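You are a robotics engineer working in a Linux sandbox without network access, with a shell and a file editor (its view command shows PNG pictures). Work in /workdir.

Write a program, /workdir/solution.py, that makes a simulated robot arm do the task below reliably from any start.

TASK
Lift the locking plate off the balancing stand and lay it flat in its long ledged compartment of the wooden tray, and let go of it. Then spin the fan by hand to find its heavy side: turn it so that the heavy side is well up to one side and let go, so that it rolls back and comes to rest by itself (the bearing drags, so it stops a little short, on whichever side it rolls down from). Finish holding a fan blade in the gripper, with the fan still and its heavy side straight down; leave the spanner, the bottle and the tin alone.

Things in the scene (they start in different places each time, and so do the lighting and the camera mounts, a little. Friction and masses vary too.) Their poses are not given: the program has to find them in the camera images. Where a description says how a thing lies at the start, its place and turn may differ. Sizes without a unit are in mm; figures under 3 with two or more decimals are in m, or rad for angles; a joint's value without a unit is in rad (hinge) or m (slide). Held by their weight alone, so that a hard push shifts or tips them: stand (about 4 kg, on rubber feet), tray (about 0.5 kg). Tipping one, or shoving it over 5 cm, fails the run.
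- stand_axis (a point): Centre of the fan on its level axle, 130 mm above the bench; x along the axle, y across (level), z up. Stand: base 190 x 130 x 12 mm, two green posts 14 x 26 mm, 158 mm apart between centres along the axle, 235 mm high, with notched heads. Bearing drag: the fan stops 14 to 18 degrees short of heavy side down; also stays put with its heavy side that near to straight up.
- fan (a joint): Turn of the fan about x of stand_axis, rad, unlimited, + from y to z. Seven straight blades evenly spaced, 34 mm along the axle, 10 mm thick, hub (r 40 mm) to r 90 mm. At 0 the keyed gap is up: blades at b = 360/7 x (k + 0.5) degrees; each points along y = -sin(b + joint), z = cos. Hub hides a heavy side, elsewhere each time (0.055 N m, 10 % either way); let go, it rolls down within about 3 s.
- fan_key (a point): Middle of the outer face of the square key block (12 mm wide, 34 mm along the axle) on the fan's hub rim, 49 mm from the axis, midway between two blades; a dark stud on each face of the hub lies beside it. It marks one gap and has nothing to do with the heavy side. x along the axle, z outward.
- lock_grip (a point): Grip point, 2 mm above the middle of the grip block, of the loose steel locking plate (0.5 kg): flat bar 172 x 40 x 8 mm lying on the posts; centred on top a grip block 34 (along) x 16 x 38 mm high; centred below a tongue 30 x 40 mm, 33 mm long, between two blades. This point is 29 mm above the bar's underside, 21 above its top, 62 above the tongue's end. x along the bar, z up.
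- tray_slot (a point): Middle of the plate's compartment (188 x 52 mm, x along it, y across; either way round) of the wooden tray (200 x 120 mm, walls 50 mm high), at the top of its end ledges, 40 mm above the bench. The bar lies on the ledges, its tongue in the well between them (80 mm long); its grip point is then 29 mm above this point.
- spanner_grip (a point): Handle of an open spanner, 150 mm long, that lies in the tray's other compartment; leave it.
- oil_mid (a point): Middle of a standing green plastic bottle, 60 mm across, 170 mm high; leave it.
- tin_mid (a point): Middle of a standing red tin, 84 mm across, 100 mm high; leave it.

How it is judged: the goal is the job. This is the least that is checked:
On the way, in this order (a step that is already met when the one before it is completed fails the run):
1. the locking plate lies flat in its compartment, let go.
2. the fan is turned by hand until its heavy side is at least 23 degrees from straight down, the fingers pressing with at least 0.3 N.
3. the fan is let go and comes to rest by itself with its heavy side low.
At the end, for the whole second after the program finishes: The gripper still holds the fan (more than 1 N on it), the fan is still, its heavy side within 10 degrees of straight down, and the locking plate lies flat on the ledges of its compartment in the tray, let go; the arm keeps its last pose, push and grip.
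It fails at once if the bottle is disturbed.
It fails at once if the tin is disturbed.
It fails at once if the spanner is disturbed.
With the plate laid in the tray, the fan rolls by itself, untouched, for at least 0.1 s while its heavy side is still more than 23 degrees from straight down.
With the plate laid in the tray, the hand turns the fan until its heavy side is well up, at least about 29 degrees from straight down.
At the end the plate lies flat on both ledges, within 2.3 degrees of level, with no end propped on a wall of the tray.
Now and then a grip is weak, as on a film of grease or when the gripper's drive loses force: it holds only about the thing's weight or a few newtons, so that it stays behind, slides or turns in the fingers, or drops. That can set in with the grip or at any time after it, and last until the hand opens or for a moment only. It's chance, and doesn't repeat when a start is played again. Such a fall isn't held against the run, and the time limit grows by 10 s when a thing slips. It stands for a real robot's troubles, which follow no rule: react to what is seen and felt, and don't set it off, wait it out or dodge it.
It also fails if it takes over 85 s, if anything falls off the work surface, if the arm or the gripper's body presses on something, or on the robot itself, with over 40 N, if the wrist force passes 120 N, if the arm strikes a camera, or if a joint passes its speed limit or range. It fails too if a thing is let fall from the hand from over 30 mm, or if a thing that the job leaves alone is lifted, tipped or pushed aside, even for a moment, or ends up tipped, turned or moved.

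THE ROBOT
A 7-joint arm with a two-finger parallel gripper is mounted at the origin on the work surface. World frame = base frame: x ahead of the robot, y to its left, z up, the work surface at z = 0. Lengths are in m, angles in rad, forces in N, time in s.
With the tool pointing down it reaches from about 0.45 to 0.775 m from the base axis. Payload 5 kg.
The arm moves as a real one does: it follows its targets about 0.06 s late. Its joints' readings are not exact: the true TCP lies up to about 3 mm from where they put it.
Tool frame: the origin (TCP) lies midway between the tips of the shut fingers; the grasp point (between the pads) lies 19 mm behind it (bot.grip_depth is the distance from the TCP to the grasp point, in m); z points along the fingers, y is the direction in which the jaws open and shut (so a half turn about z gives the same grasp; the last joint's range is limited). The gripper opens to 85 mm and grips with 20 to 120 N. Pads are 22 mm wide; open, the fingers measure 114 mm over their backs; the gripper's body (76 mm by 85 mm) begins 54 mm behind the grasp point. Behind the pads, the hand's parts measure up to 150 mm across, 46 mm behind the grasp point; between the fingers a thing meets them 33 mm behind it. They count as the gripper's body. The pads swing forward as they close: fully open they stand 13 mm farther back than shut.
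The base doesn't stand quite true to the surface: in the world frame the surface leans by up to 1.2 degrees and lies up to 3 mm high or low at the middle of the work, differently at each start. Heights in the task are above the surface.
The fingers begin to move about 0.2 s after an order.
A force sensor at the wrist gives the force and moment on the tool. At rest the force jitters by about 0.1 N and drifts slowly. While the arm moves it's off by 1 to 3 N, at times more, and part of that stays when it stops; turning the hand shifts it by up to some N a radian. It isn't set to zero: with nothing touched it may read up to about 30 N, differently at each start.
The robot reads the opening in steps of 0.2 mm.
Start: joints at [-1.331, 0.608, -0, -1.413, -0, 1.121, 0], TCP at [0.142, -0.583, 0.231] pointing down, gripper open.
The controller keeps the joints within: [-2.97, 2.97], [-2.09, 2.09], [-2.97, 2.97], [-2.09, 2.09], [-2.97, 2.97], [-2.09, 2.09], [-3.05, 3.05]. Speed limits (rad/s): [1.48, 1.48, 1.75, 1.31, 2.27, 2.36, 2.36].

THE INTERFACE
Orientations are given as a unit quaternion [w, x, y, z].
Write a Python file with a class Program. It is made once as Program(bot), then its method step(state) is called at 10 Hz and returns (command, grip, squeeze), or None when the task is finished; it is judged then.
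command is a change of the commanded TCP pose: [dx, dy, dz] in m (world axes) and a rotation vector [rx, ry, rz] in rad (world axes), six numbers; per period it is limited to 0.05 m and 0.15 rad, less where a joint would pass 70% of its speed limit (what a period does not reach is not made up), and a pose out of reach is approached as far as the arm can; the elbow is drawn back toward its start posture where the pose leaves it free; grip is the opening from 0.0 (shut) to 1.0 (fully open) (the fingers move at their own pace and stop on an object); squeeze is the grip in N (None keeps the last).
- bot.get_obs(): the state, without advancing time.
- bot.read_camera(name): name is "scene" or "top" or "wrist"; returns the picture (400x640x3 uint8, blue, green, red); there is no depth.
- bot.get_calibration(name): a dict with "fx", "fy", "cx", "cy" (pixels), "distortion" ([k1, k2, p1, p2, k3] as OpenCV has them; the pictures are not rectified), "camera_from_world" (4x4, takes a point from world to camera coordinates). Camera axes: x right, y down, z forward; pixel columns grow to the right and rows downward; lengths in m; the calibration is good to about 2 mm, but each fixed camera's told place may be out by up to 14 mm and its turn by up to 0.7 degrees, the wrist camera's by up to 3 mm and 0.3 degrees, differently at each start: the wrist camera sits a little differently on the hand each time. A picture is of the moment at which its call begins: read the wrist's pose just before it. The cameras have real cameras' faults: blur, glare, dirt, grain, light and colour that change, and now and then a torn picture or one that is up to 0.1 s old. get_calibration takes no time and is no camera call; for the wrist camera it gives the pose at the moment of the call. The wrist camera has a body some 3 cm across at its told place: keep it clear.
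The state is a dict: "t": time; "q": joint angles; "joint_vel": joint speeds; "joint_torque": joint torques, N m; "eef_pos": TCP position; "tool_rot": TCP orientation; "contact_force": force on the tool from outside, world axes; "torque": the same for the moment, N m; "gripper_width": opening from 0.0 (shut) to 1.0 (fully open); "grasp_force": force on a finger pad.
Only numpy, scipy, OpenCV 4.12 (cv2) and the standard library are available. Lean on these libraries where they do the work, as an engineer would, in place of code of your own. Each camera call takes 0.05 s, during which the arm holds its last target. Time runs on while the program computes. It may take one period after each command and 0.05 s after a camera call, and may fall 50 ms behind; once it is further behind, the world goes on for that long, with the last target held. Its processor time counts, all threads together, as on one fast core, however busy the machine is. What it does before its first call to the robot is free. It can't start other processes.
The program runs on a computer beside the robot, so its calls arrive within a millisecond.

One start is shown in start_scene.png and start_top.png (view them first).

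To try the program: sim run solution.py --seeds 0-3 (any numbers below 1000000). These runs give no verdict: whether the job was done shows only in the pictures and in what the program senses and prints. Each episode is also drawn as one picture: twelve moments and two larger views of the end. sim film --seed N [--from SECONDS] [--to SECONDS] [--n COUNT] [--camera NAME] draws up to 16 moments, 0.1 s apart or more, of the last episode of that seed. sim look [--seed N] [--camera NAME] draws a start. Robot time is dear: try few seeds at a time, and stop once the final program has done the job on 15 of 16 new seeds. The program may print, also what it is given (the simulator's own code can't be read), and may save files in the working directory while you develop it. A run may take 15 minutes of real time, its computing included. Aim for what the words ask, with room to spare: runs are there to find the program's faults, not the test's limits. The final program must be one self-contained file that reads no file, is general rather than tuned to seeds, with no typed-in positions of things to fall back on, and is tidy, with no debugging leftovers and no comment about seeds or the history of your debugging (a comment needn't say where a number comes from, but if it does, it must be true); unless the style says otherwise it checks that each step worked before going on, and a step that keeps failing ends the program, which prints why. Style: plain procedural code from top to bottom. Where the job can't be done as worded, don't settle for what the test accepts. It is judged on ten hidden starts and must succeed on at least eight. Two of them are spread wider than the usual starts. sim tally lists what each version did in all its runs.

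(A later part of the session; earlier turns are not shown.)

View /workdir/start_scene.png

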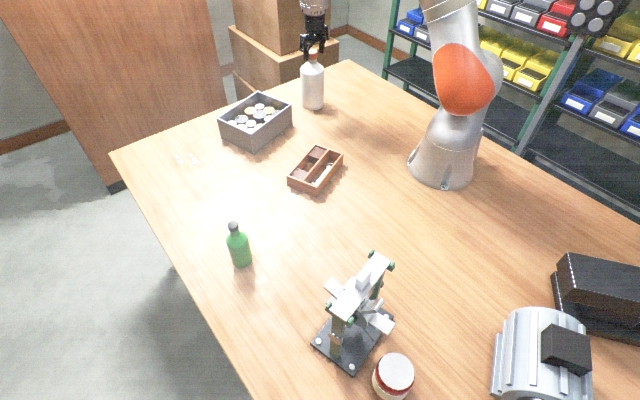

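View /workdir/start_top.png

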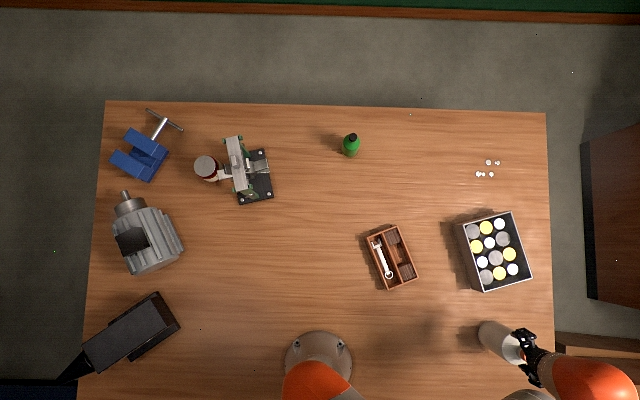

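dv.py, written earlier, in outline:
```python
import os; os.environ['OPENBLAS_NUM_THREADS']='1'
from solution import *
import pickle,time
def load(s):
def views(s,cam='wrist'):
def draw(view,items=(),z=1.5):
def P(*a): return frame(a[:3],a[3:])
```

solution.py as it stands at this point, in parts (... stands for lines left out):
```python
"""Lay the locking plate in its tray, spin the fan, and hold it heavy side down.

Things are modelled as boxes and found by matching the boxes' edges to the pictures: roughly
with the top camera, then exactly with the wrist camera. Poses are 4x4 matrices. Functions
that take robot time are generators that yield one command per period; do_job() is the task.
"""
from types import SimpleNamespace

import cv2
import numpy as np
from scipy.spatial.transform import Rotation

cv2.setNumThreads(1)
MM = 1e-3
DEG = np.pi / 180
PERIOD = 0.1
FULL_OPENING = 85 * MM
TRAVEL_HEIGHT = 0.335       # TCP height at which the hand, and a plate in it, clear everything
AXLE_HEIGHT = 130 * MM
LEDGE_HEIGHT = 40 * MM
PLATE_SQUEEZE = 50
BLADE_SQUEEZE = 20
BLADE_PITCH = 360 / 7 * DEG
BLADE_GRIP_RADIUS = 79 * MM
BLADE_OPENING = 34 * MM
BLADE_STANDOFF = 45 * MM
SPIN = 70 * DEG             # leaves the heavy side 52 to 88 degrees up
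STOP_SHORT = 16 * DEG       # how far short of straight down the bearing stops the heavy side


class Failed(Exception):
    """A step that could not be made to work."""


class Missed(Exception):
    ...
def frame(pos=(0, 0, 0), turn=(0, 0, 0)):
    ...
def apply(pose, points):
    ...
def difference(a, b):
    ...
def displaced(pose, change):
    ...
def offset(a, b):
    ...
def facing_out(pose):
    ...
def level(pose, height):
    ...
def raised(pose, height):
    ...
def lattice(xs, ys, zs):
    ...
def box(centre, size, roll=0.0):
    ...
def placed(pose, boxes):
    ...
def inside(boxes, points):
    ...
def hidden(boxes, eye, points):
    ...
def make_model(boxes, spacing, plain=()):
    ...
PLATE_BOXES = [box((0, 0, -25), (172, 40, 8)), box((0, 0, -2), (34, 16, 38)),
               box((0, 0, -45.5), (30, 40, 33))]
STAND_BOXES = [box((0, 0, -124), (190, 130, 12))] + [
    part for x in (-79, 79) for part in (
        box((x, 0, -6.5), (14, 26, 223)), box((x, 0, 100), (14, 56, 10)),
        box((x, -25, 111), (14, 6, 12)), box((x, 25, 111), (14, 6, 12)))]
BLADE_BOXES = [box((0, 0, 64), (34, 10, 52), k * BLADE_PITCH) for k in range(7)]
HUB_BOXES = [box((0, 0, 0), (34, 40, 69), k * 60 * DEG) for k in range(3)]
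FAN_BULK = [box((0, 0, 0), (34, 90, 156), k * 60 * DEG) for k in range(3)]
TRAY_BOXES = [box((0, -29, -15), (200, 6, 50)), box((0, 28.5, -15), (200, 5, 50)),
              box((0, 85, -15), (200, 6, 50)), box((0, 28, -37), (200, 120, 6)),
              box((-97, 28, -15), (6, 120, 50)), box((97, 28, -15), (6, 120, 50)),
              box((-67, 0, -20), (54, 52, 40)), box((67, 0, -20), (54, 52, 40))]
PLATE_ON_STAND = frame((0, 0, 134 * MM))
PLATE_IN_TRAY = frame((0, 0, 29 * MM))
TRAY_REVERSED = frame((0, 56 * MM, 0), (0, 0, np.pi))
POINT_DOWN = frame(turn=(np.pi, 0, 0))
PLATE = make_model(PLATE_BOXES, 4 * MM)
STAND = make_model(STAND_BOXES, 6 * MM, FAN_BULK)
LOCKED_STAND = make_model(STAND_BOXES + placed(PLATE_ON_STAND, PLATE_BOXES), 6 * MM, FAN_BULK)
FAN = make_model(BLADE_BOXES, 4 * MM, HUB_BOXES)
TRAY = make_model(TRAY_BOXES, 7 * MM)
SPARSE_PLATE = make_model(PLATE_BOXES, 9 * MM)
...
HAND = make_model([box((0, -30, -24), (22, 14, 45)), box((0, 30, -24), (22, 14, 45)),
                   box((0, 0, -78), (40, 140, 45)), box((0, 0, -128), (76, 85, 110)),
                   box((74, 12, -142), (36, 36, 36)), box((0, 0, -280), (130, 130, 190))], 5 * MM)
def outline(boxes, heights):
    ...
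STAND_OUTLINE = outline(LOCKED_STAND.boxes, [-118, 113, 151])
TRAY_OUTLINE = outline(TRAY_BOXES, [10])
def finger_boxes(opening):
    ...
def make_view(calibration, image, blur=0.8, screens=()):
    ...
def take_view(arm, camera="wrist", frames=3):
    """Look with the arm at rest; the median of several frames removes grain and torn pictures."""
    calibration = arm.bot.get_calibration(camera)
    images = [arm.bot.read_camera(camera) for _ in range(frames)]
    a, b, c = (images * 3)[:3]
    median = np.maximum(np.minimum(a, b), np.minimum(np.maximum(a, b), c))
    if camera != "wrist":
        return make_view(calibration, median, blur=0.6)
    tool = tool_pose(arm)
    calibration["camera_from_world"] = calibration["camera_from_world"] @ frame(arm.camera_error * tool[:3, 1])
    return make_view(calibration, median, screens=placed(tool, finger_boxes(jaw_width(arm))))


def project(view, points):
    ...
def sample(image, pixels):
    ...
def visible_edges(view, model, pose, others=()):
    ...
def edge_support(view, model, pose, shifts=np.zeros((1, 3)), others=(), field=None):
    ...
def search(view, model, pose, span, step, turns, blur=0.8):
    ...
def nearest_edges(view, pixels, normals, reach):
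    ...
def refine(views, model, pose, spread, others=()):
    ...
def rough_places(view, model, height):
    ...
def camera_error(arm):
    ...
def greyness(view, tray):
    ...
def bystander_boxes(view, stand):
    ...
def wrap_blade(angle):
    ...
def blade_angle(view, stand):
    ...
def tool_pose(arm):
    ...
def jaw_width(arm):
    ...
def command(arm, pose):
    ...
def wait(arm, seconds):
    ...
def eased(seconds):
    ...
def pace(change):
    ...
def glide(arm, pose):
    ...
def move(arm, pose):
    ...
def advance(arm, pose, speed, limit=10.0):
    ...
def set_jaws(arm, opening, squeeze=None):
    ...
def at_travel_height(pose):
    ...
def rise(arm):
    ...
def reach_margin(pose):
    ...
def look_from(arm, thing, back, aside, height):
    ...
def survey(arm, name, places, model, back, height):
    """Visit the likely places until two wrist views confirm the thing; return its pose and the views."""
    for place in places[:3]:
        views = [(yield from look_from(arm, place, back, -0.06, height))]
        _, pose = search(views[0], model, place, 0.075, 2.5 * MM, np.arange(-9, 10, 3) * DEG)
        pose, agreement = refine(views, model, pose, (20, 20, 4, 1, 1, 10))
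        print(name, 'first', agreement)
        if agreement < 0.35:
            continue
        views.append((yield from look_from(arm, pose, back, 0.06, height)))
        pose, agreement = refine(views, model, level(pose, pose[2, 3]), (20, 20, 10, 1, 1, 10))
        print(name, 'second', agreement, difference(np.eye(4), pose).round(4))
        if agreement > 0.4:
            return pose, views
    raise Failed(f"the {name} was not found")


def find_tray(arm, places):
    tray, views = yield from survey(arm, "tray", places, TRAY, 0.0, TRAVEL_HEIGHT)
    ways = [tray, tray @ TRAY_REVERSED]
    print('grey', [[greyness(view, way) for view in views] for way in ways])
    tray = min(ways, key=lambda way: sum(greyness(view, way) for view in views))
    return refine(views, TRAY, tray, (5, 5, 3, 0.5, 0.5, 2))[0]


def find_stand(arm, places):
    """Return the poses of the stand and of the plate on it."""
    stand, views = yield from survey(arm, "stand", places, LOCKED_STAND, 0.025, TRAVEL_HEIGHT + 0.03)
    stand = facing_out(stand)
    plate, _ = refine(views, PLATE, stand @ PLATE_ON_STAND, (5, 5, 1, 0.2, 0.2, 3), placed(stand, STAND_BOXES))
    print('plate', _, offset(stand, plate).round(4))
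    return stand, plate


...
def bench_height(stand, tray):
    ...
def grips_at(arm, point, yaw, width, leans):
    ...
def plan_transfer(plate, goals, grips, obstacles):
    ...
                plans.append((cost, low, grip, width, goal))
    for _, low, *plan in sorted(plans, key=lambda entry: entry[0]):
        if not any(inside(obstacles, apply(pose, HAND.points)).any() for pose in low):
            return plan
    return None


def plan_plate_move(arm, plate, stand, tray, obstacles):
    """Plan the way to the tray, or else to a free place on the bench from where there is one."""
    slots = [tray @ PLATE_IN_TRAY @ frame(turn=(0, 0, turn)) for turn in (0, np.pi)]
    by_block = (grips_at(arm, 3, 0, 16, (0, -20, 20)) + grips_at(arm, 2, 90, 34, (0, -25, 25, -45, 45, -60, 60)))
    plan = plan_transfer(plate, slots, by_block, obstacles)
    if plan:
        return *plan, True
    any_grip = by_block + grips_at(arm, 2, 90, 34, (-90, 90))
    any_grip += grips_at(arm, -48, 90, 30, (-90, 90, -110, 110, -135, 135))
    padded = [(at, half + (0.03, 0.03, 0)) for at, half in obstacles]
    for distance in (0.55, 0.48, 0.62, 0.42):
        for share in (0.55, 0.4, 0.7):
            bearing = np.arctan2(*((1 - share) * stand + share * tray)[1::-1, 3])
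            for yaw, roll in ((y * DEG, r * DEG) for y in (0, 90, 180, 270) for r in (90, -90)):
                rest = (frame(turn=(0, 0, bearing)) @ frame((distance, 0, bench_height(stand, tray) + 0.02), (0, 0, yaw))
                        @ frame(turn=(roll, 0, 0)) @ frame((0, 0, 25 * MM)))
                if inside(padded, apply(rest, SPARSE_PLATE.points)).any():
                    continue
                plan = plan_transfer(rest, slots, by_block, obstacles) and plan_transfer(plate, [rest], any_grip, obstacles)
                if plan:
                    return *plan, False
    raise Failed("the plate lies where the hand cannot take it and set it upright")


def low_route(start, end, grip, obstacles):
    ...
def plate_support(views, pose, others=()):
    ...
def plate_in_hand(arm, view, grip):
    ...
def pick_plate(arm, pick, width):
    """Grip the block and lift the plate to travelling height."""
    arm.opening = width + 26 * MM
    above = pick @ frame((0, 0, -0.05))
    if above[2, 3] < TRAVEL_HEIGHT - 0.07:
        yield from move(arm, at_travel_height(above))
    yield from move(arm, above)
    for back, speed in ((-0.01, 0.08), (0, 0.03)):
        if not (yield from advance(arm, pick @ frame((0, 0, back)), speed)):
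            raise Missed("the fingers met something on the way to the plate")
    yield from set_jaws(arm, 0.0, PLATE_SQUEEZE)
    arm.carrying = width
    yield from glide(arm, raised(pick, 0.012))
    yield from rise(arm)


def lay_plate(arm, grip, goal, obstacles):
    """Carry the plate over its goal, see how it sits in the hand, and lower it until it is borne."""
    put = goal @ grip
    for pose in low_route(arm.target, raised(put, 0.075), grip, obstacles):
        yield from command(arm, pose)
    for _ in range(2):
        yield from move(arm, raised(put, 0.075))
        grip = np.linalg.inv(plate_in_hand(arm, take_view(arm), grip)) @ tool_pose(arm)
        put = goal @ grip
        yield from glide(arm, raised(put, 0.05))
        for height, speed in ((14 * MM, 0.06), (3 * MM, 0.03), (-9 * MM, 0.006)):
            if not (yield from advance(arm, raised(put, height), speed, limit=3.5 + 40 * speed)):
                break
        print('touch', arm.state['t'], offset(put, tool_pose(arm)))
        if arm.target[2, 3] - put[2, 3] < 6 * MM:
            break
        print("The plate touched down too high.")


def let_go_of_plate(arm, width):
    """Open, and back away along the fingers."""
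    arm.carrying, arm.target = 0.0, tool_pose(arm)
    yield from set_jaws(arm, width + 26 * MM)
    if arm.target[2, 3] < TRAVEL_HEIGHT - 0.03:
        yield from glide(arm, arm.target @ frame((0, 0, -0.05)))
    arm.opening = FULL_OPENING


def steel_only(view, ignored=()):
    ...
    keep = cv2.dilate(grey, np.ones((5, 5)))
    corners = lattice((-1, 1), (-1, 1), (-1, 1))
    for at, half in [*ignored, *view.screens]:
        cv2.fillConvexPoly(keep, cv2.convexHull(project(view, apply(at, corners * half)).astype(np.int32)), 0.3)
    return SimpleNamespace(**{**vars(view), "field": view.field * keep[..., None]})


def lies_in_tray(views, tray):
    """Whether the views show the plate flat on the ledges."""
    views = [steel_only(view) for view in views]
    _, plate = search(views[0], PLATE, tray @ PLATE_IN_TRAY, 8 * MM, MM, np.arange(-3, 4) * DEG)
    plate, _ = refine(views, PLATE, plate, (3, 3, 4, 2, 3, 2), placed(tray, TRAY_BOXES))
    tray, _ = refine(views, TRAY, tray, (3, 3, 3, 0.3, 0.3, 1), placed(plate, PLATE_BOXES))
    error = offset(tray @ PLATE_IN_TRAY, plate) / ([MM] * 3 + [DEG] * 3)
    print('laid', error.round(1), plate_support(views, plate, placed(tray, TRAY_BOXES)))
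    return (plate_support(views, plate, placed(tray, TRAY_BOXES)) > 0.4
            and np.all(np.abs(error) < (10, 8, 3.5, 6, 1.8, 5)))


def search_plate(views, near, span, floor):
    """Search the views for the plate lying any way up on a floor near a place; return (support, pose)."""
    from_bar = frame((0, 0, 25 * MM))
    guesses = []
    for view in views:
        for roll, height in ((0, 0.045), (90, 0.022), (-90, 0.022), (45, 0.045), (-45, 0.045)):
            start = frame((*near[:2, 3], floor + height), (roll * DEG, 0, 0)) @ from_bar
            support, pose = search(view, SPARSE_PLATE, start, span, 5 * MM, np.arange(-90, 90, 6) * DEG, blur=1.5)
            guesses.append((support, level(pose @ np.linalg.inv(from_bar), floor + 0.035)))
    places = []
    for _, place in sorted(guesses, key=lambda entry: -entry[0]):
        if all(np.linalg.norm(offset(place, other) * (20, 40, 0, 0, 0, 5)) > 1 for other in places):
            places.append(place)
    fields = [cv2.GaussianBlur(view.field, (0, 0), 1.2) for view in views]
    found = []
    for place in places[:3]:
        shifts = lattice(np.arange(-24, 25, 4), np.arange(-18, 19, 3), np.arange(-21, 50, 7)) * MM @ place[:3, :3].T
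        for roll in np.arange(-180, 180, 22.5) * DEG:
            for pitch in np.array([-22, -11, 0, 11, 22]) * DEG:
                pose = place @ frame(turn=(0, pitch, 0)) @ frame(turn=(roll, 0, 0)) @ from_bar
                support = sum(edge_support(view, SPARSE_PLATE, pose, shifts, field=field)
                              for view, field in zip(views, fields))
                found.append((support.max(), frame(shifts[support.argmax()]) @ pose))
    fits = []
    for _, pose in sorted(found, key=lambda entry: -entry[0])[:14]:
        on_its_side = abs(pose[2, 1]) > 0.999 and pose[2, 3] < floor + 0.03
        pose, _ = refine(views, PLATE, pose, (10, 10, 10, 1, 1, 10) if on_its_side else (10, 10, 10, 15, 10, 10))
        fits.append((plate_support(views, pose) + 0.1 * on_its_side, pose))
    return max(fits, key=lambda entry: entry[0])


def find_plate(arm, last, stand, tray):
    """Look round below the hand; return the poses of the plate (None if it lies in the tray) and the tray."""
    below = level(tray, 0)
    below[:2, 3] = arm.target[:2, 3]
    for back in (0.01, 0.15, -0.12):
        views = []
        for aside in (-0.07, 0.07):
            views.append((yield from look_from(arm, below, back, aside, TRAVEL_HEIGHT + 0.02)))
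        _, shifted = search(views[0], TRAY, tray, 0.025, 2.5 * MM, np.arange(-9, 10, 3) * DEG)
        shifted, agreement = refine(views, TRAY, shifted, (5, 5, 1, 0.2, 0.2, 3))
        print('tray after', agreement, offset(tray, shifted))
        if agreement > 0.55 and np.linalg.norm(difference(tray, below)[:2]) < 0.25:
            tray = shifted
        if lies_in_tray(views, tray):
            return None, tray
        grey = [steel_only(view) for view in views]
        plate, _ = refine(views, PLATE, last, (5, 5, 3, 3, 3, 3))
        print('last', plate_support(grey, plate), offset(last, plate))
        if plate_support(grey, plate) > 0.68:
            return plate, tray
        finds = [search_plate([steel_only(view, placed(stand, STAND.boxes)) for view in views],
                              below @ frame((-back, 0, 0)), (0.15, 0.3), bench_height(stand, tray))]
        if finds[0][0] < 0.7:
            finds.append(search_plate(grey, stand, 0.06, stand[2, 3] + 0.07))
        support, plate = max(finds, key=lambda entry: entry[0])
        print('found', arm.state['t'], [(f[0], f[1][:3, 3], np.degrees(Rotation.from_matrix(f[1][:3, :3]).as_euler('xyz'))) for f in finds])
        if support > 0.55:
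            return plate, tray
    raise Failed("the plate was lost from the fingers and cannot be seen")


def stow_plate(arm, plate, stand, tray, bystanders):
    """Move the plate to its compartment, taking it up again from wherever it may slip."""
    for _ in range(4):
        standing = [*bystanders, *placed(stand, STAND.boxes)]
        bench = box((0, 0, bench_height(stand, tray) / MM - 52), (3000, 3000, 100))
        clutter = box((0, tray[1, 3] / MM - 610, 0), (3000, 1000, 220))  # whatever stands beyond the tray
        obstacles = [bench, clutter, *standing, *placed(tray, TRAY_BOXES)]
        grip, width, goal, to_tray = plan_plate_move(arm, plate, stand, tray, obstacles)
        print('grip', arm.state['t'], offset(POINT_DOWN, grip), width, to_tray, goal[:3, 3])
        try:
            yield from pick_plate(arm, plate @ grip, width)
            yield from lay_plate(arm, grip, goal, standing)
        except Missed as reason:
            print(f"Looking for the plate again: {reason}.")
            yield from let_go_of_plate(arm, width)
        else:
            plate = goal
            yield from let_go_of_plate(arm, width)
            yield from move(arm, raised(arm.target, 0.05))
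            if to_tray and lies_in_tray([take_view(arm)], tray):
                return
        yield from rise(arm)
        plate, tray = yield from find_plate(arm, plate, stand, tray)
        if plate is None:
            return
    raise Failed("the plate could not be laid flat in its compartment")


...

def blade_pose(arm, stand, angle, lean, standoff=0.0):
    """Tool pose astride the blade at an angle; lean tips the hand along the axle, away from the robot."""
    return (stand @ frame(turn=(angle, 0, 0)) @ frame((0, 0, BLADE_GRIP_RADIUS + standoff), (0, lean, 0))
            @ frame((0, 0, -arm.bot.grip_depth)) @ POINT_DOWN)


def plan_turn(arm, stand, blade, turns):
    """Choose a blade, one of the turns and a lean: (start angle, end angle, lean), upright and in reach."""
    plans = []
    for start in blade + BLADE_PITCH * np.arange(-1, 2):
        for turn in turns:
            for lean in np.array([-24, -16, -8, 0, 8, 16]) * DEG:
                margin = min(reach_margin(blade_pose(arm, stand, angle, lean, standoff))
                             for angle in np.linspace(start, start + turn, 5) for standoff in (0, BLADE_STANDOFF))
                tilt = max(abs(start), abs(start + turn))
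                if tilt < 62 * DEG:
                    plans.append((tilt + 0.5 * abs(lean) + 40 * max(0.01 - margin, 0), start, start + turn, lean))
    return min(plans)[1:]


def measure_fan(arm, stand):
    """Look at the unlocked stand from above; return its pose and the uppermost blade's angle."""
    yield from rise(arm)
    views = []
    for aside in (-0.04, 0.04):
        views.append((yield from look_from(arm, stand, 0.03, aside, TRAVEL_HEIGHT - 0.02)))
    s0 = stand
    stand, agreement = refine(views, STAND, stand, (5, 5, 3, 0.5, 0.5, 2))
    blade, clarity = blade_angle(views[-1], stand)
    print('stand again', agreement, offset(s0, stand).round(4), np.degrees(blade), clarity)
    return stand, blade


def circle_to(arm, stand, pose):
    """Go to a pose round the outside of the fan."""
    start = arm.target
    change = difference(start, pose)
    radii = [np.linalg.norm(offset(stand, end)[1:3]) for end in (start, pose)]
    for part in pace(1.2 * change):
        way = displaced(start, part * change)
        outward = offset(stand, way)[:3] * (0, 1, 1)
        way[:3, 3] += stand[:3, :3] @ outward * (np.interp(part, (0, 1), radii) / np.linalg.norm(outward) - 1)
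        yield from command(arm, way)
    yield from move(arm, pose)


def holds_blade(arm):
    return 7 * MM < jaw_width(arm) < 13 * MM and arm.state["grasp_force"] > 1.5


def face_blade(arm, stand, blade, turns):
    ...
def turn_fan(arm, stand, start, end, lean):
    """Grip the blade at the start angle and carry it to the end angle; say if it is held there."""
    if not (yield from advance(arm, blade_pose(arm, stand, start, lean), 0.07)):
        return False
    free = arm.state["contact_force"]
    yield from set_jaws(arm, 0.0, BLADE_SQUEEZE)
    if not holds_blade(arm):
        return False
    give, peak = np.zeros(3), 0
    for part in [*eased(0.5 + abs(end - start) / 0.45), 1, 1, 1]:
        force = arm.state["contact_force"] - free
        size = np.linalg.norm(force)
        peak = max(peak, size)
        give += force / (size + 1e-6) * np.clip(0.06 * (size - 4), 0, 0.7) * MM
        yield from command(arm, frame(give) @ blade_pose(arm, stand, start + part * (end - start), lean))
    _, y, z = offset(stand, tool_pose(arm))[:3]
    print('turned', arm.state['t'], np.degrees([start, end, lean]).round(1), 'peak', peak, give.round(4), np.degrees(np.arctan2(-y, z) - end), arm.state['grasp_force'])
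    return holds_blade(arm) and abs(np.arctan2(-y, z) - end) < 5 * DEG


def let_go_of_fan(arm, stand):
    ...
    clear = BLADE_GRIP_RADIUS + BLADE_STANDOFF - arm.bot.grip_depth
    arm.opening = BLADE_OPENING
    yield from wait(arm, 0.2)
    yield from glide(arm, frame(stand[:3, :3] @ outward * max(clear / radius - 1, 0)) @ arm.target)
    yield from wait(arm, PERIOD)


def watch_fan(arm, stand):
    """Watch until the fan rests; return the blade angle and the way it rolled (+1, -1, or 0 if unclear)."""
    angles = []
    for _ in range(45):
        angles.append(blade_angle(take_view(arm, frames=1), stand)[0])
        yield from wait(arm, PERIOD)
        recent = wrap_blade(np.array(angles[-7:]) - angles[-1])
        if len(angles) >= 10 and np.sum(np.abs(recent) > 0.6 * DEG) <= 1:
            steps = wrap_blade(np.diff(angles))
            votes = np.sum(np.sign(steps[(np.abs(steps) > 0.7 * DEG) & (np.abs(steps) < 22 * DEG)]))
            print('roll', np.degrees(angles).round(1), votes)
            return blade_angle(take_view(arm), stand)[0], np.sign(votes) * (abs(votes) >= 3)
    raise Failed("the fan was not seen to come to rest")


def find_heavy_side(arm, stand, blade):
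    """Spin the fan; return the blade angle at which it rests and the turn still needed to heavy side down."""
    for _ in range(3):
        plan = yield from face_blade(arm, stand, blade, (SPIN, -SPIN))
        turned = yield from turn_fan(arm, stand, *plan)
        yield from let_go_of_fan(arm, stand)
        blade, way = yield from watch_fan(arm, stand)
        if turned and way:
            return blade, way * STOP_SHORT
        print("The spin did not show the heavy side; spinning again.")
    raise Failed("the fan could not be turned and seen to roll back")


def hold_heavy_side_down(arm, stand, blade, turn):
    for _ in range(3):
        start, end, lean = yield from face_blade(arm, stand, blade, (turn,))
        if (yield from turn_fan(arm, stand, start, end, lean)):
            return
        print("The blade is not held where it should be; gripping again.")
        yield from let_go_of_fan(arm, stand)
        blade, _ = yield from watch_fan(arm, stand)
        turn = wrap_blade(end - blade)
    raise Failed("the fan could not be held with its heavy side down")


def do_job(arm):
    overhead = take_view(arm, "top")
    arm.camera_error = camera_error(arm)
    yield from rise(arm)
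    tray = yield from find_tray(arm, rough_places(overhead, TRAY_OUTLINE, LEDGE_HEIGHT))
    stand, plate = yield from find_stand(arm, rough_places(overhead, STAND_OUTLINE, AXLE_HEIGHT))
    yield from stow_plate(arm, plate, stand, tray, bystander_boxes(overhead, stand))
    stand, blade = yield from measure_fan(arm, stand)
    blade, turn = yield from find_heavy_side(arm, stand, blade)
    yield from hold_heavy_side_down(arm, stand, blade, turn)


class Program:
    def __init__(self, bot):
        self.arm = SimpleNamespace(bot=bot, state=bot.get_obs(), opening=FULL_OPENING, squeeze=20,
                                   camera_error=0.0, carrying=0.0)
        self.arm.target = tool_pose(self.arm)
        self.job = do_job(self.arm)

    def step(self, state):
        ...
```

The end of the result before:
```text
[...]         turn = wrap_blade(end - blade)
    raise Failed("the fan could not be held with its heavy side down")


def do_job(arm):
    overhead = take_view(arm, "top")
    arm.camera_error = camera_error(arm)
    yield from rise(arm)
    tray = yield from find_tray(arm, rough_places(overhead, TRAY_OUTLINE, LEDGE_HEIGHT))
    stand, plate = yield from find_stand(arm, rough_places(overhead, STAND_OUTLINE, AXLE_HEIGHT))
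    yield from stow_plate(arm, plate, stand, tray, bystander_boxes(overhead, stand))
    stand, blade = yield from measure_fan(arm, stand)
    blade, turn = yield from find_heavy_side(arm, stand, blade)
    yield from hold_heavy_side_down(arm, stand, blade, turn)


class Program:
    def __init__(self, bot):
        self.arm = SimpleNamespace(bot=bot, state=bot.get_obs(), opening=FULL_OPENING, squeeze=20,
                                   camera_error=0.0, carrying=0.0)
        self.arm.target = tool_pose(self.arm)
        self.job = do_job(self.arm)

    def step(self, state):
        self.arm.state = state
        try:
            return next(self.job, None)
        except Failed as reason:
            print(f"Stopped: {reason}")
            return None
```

```bash
cd /workdir; python3 - <<'E'
import re
s=open('solution.py').read()
def rep(a,b):
    global s
    assert s.count(a)==1,a
    s=s.replace(a,b)
def between(a,b,new):
    global s
    i=s.index(a);j=s.index(b,i);s=s[:i]+new+s[j:]
s=re.sub(r"\n *print\('.*","",s)
between("PLATE_SQUEEZE = 50","STOP_SHORT",'''PLATE_SQUEEZE = 50          # N
PLATE_SQUEEZE_ENDWISE = 90  # N; held by the block's ends, the plate's weight twists it between the pads
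BLADE_SQUEEZE = 20          # N
BLADE_PITCH = 360 / 7 * DEG
BLADE_GRIP_RADIUS = 79 * MM
BLADE_OPENING = 34 * MM
BLADE_STANDOFF = 45 * MM    # this far out from the grip, the fingertips are clear of the blades
SPINS = np.array([70, 60, 50, 42]) * DEG  # the shorter turns are for a stand at the edge of the arm's reach
''')
rep("set_jaws(arm, 0.0, PLATE_SQUEEZE)","set_jaws(arm, 0.0, PLATE_SQUEEZE if width < 20 * MM else PLATE_SQUEEZE_ENDWISE)")
rep("agreement < 0.35","agreement < 0.42");rep("agreement > 0.4:","agreement > 0.45:")
rep("    arm.carrying, arm.target = 0.0, tool_pose(arm)\n","    arm.carrying = 0.0\n")
rep('''            break
        print("The plate touched down too high.")
''','''            return
        print("The plate touched down too high.")
    yield from advance(arm, raised(put, -9 * MM), 0.01, limit=8)
''')
between("def plan_turn","def circle_to",'''def plan_turn(arm, stand, blade, turns):
    """Choose a blade, a turn and a lean: (start angle, end angle, lean); long, upright and in reach."""
    plans = []
    for start, turn, lean in product(blade + BLADE_PITCH * np.arange(-1, 2), turns, np.arange(-24, 25, 8) * DEG):
        tilt = max(abs(start), abs(start + turn))
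        if tilt < 62 * DEG:
            margin = min(reach_margin(blade_pose(arm, stand, angle, lean, standoff))
                         for angle in np.linspace(start, start + turn, 4) for standoff in (0, BLADE_STANDOFF))
            cost = tilt + 0.5 * abs(lean) - 2.5 * abs(turn) + 40 * max(0.01 - margin, 0) + 60 * max(-margin, 0)
            plans.append((cost, start, start + turn, lean))
    return min(plans)[1:]


def measure_fan(arm, stand):
    """Look at the unlocked stand from above; return its pose and the uppermost blade's angle."""
    yield from rise(arm)
    for aside in (0.0, 0.05, -0.05):
        view = yield from look_from(arm, stand, 0.03, aside, TRAVEL_HEIGHT - 0.02)
        _, seen = search(view, STAND, stand, 0.02, MM, np.arange(-4, 5, 2) * DEG)
        seen, agreement = refine([view], STAND, seen, (5, 5, 2, 0.3, 0.3, 2))
        blade, clarity = blade_angle(view, seen)
        if agreement > 0.42 and clarity > 0.1:
            return seen, blade
    raise Failed("the stand and its fan cannot be made out")


''')
rep("from types import","from itertools import product\nfrom types import")
rep('arm.state["grasp_force"] > 1.5','arm.state["grasp_force"] > 6')
rep("    give, peak = np.zeros(3), 0\n","    give = np.zeros(3)  # the hand yields to forces over 4 N, so as not to drag the stand\n")
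rep("        peak = max(peak, size)\n","")
rep("- end) < 5 * DEG","- end) < 3.5 * DEG")
between("def watch_fan","def hold_heavy",'''def watch_fan(arm, stand):
    """Watch until the fan rests; return the blade angle and how far (signed) it was seen to roll."""
    angles = []
    for _ in range(40):
        angles.append(blade_angle(take_view(arm, frames=1), stand)[0])
        yield from wait(arm, PERIOD)
        recent = wrap_blade(np.array(angles[-7:]) - angles[-1])
        if len(angles) >= 10 and np.sum(np.abs(recent) > (0.6 + 0.03 * len(angles)) * DEG) <= 1:
            steps = wrap_blade(np.diff(angles))
            steps = steps[(np.abs(steps) > 0.5 * DEG) & (np.abs(steps) < 22 * DEG)]
            steady = np.sum(np.sign(steps)) * np.sign(steps.sum()) >= 3
            return blade_angle(take_view(arm), stand)[0], steps.sum() if steady else 0.0
    raise Failed("the fan was not seen to come to rest")


def find_heavy_side(arm, stand, blade):
    """Spin the fan; return the blade angle at which it rests and the turn still needed to heavy side down.

    The fan stops short whichever way it rolls, so that turn goes on in the direction of the roll.
    """
    turns = np.r_[SPINS, -SPINS]
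    for _ in range(3):
        start, end, lean = yield from face_blade(arm, stand, blade, turns)
        turned = yield from turn_fan(arm, stand, start, end, lean)
        yield from let_go_of_fan(arm, stand)
        blade, rolled = yield from watch_fan(arm, stand)
        if abs(rolled) > 10 * DEG and (turned or abs(end - start) == 0):
            return blade, np.sign(rolled) * STOP_SHORT
        print("The fan did not roll far enough to show its heavy side; spinning again.")
        turns = np.sign(end - start) * SPINS
    raise Failed("the fan could not be turned and seen to roll back")


''')
rep("if abs(rolled) > 10 * DEG and (turned or abs(end - start) == 0):","if turned and abs(rolled) > 10 * DEG:")
rep("The fan did not roll far enough to show its heavy side; spinning again.","The spin did not show the heavy side; spinning again.")
rep('''def hold_heavy_side_down(arm, stand, blade, turn):
''','''def hold_heavy_side_down(arm, stand, blade, turn):
    """Grip a blade of the resting fan, make the remaining turn, and keep hold."""
''')
rep("def do_job(arm):","# ---------------------------------------------------------------- the job\n\ndef do_job(arm):")
rep('''    yield from hold_heavy_side_down(arm, stand, blade, turn)
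''','''    yield from hold_heavy_side_down(arm, stand, blade, turn)
    print("Done: the plate is in the tray and the fan is held with its heavy side down.")
''')
rep('''        self.arm = SimpleNamespace(bot=bot, state=bot.get_obs(), opening=FULL_OPENING, squeeze=20,
''','''        # carrying is the jaw width to expect while the plate is held, and 0 at other times.
        self.arm = SimpleNamespace(bot=bot, state=bot.get_obs(), opening=FULL_OPENING, squeeze=BLADE_SQUEEZE,
''')
rep('''    a, b, c = (images * 3)[:3]
    median = np.maximum(np.minimum(a, b), np.minimum(np.maximum(a, b), c))
''','''    median = np.sort(images, axis=0)[frames // 2]
''')
open('solution.py','w').write(s)
E
cat > log.py <<'E'

def _wrap(name,fmt,gen=False):
    f=globals()[name]
    def g(*a,**k):
        r=yield from f(*a,**k); print(name,round(a[0].state['t'],1),fmt(r,a)); return r
    def h(*a,**k):
        r=f(*a,**k); print(name,fmt(r,a)); return r
    globals()[name]=g if gen else h
_d=lambda T: np.r_[T[:3,3]*1000,np.degrees(Rotation.from_matrix(T[:3,:3]).as_euler('xyz'))].round(1)
_wrap('find_tray',lambda r,a:_d(r),1);_wrap('find_stand',lambda r,a:_d(r[0]),1)
_wrap('plan_plate_move',lambda r,a:(_d(r[0]),r[1],r[3]));_wrap('lies_in_tray',lambda r,a:r)
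_wrap('search_plate',lambda r,a:(round(float(r[0]),2),_d(r[1])))
_wrap('measure_fan',lambda r,a:(_d(np.linalg.inv(a[1])@r[0]),round(float(np.degrees(r[1])),1)),1)
_wrap('turn_fan',lambda r,a:(bool(r),np.degrees(a[2:]).round(1),round(a[0].state['grasp_force'],1)),1)
_wrap('watch_fan',lambda r,a:np.degrees(r).round(1),1)
E
python3 - <<'E'
from dv import *
a=[np.random.randint(0,255,(400,640,3),np.uint8) for _ in range(3)]
t=time.time();np.sort(a,axis=0);print('sort',time.time()-t)
arm=SimpleNamespace(bot=SimpleNamespace(grip_depth=.0187));rng=np.random.default_rng(0);R=[];t=time.time()
for k in range(300):
    S=frame((rng.uniform(.43,.73),rng.uniform(-.02,.29),.13),(0,0,rng.uniform(-.8,.7)));b=rng.uniform(-.45,.45)
    a,e,l=plan_turn(arm,S,b,np.r_[SPINS,-SPINS])
    m=min(reach_margin(blade_pose(arm,S,x,l,d)) for x in np.linspace(a,e,9) for d in(0,.045))
    R.append((m,np.linalg.norm(S[:2,3]),np.degrees(np.arctan2(S[1,3],S[0,3])-offset(np.eye(4),S)[5]),*np.degrees([a,e,l])))
R=np.array(sorted(R));print(R[:10].round(3),(time.time()-t)/300,np.unique(abs(R[:,3]-R[:,4]).round(),return_counts=True))
E
sed -n 325,520p solution.py
```

```text
sort 0.023543119430541992
[[ -0.027   0.729  43.819 -27.373  42.627 -24.   ]
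 [ -0.017   0.704  39.48  -29.034  40.966 -24.   ]
 [ -0.017   0.718  39.695 -31.992  38.008 -24.   ]
 [ -0.012   0.736  39.131 -28.841  41.159 -24.   ]
 [ -0.008   0.734  38.073  45.843 -24.157 -24.   ]
 [ -0.006   0.717  36.566 -37.627  32.373 -24.   ]
 [ -0.001   0.672  64.253  53.762 -16.238   8.   ]
 [  0.001   0.6    51.677 -34.376  35.624   0.   ]
 [  0.001   0.627  68.166  59.986 -10.014  24.   ]
 [  0.003   0.488  56.203  32.947 -37.053  24.   ]] 0.027531019846598306 (array([42., 50., 60., 70.]), array([  3,   4,   7, 286]))
        x, y = np.meshgrid(np.linspace(-7, 7, 8), side * across)
        points = np.c_[x.ravel(), y.ravel(), np.full(x.size, -15)] * MM
        shades = sample(view.image, project(view, apply(tool, points)).reshape(*x.shape, 2)).mean(axis=(1, 2))
        edges.append(side * across[5 + np.argmax(shades[:-10] - shades[10:])] * MM)
    return np.mean(edges) if abs(edges[1] - edges[0] - FULL_OPENING) < 5 * MM else 0.0


def greyness(view, tray):
    """Blue-to-red ratio of the greyest strip along the compartment: high where the spanner lies."""
    x, y = np.meshgrid(np.linspace(-45, 45, 19), np.linspace(-20, 20, 21))
    points = np.c_[x.ravel(), y.ravel(), np.full(x.size, -28)] * MM
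    colours = sample(view.image, project(view, apply(tray, points)).reshape(*x.shape, 2))
    return np.median(colours[..., 0] / (colours[..., 2] + 1), axis=1).max()


def bystander_boxes(view, stand):
    """Generous boxes round the bottle and the tin: the greenest and reddest spots beside the stand."""
    x, y = np.meshgrid(np.arange(0.35, 0.88, 0.004), np.arange(-0.5, 0.55, 0.004))
    points = np.c_[x.ravel(), y.ravel(), np.full(x.size, 0.07)]
    blue, green, red = cv2.split(sample(view.image, project(view, points).reshape(*x.shape, 2)))
    beside = ~inside(placed(stand, [box((0, 0, 0), (240, 160, 300))]), points)
    boxes = []
    for colour, size in ((green - np.maximum(red, blue), (100, 100, 360)),
                         (red - green - 2 * np.abs(green - blue), (150, 150, 220))):
        spot = points[beside][cv2.GaussianBlur(colour, (0, 0), 3).ravel()[beside].argmax()]
        boxes.append(box((*spot[:2] / MM, 0), size))
    return boxes


def wrap_blade(angle):
    return (angle + BLADE_PITCH / 2) % BLADE_PITCH - BLADE_PITCH / 2


def blade_angle(view, stand):
    """Angle of the uppermost blade from the vertical, and how far the match stands out."""
    others = placed(stand, STAND_BOXES)
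    shifts = lattice(np.arange(-3, 3.1, 1), (-1.5, 0, 1.5), np.arange(-3, 3.1, 1.5)) * MM @ stand[:3, :3].T
    poses = [stand @ frame(turn=(angle, 0, 0)) for angle in np.linspace(0, BLADE_PITCH, 30, endpoint=False)]
    support = np.array([edge_support(view, FAN, pose, shifts, others) for pose in poses])
    turn, shift = np.unravel_index(support.argmax(), support.shape)
    fan, _ = refine([view], FAN, frame(shifts[shift]) @ poses[turn], (2, 1, 2, 10, 0.1, 0.1), others)
    return wrap_blade(offset(stand, fan)[3]), support.max() - np.median(support.max(axis=1))


# ---------------------------------------------------------------- motion

def tool_pose(arm):
    pose = frame(arm.state["eef_pos"])
    pose[:3, :3] = Rotation.from_quat(np.roll(arm.state["tool_rot"], -1)).as_matrix()
    return pose


def jaw_width(arm):
    return arm.state["gripper_width"] * FULL_OPENING


def command(arm, pose):
    """Spend one period moving the commanded pose to the given one."""
    if arm.carrying and abs(jaw_width(arm) - arm.carrying) > 5 * MM:
        raise Missed("it is not between the fingers")
    change, arm.target = difference(arm.target, pose), pose
    yield change, arm.opening / FULL_OPENING, arm.squeeze


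def wait(arm, seconds):
    for _ in range(round(seconds / PERIOD)):
        yield from command(arm, arm.target)


def eased(seconds):
    """Fractions of a way, one per period, with a smooth start and stop."""
    count = int(np.ceil(seconds / PERIOD))
    return (1 - np.cos(np.pi * np.arange(1, count + 1) / count)) / 2


def pace(change):
    """Eased fractions for a change of pose, slow enough for the joints."""
    distance, angle = np.linalg.norm(change[:3]), np.linalg.norm(change[3:])
    return eased(max(distance / 0.22, angle / 0.6, 2 * np.sqrt(distance), 2 * PERIOD))


def glide(arm, pose):
    start = arm.target
    change = difference(start, pose)
    for part in pace(change):
        yield from command(arm, displaced(start, part * change))


def move(arm, pose):
    """Go to a pose in free space, stop there, and make up for what the controller cut short."""
    for _ in range(3):
        yield from glide(arm, pose)
        yield from wait(arm, 0.2)
        for _ in range(5):
            if np.abs(arm.state["joint_vel"]).max() > 0.02:
                yield from wait(arm, PERIOD)
        error = difference(tool_pose(arm), pose)
        if np.linalg.norm(error[:3]) < MM and np.linalg.norm(error[3:]) < 0.5 * DEG:
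            return
        arm.target = tool_pose(arm)
    if np.linalg.norm(error[:3]) > 4 * MM:
        raise Failed(f"the arm cannot reach {np.round(pose[:3, 3], 3)}")


def advance(arm, pose, speed, limit=10.0):
    """Go straight to a pose unless something pushes back with over limit N; say if it arrived."""
    start, free = arm.target, arm.state["contact_force"]
    change = difference(start, pose)
    count = int(np.ceil(np.linalg.norm(change[:3]) / speed / PERIOD))
    for part in [*np.linspace(0, 1, count + 1)[1:], 1, 1]:
        yield from command(arm, displaced(start, part * change))
        if np.linalg.norm(arm.state["contact_force"] - free) > limit:
            yield from command(arm, tool_pose(arm))
            return False
    return True


def set_jaws(arm, opening, squeeze=None):
    """Order an opening and wait until the fingers have stopped."""
    arm.opening, arm.squeeze = opening, squeeze or arm.squeeze
    yield from wait(arm, 0.3)
    for _ in range(20):
        before = jaw_width(arm)
        yield from wait(arm, PERIOD)
        if abs(jaw_width(arm) - before) < 0.3 * MM:
            break


def at_travel_height(pose):
    return raised(pose, max(TRAVEL_HEIGHT - pose[2, 3], 0))


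def rise(arm):
    yield from glide(arm, at_travel_height(arm.target))


def reach_margin(pose):
    """How comfortably the arm takes a tool pose with its elbow up, in m; below 0 it should not try."""
    upper, fore = 0.42, 0.40
    wrist = pose[:3, 3] - 0.30 * pose[:3, 2] - (0, 0, 0.36)
    span, out = np.linalg.norm(wrist), np.linalg.norm(wrist[:2])
    droop = np.arccos(np.clip((span ** 2 + fore ** 2 - upper ** 2) / (2 * span * fore), -1, 1))
    slope = np.arctan2(wrist[2], out) - droop
    forearm = np.r_[np.cos(slope) * wrist[:2] / out, np.sin(slope)] @ pose[:3, :3]
    bend, twist = np.arccos(forearm[2]), abs(np.arctan2(forearm[1], forearm[0]))
    return min(0.805 - span, span - 0.43, 0.2 * (bend - 0.3), 0.2 * (2.0 - bend), 0.2 * (2.6 - twist))


def look_from(arm, thing, back, aside, height):
    """Take a wrist view from above a thing, drawn in toward the robot if that is too far out."""
    pose = facing_out(level(thing, height)) @ frame((-back, aside, 0)) @ POINT_DOWN
    while reach_margin(pose) < 0 and np.linalg.norm(pose[:2, 3]) > 0.6:
        pose[:2, 3] *= 0.99
    yield from move(arm, pose)
    return take_view(arm)


# ---------------------------------------------------------------- finding the tray and the stand

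def survey(arm, name, places, model, back, height):
    """Visit the likely places until two wrist views confirm the thing; return its pose and the views."""
    for place in places[:3]:
        views = [(yield from look_from(arm, place, back, -0.06, height))]
        _, pose = search(views[0], model, place, 0.075, 2.5 * MM, np.arange(-9, 10, 3) * DEG)
        pose, agreement = refine(views, model, pose, (20, 20, 4, 1, 1, 10))
        print(name, 'first', agreement)
        if agreement < 0.42:
            continue
        views.append((yield from look_from(arm, pose, back, 0.06, height)))
        pose, agreement = refine(views, model, level(pose, pose[2, 3]), (20, 20, 10, 1, 1, 10))
        print(name, 'second', agreement, difference(np.eye(4), pose).round(4))
        if agreement > 0.45:
            return pose, views
    raise Failed(f"the {name} was not found")


def find_tray(arm, places):
    tray, views = yield from survey(arm, "tray", places, TRAY, 0.0, TRAVEL_HEIGHT)
    ways = [tray, tray @ TRAY_REVERSED]
    tray = min(ways, key=lambda way: sum(greyness(view, way) for view in views))
    return refine(views, TRAY, tray, (5, 5, 3, 0.5, 0.5, 2))[0]


def find_stand(arm, places):
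    """Return the poses of the stand and of the plate on it."""
    stand, views = yield from survey(arm, "stand", places, LOCKED_STAND, 0.025, TRAVEL_HEIGHT + 0.03)
    stand = facing_out(stand)
    plate, _ = refine(views, PLATE, stand @ PLATE_ON_STAND, (5, 5, 1, 0.2, 0.2, 3), placed(stand, STAND_BOXES))
    return stand, plate


# ---------------------------------------------------------------- the plate

def bench_height(stand, tray):
    return (stand[2, 3] - AXLE_HEIGHT + tray[2, 3] - LEDGE_HEIGHT) / 2
```

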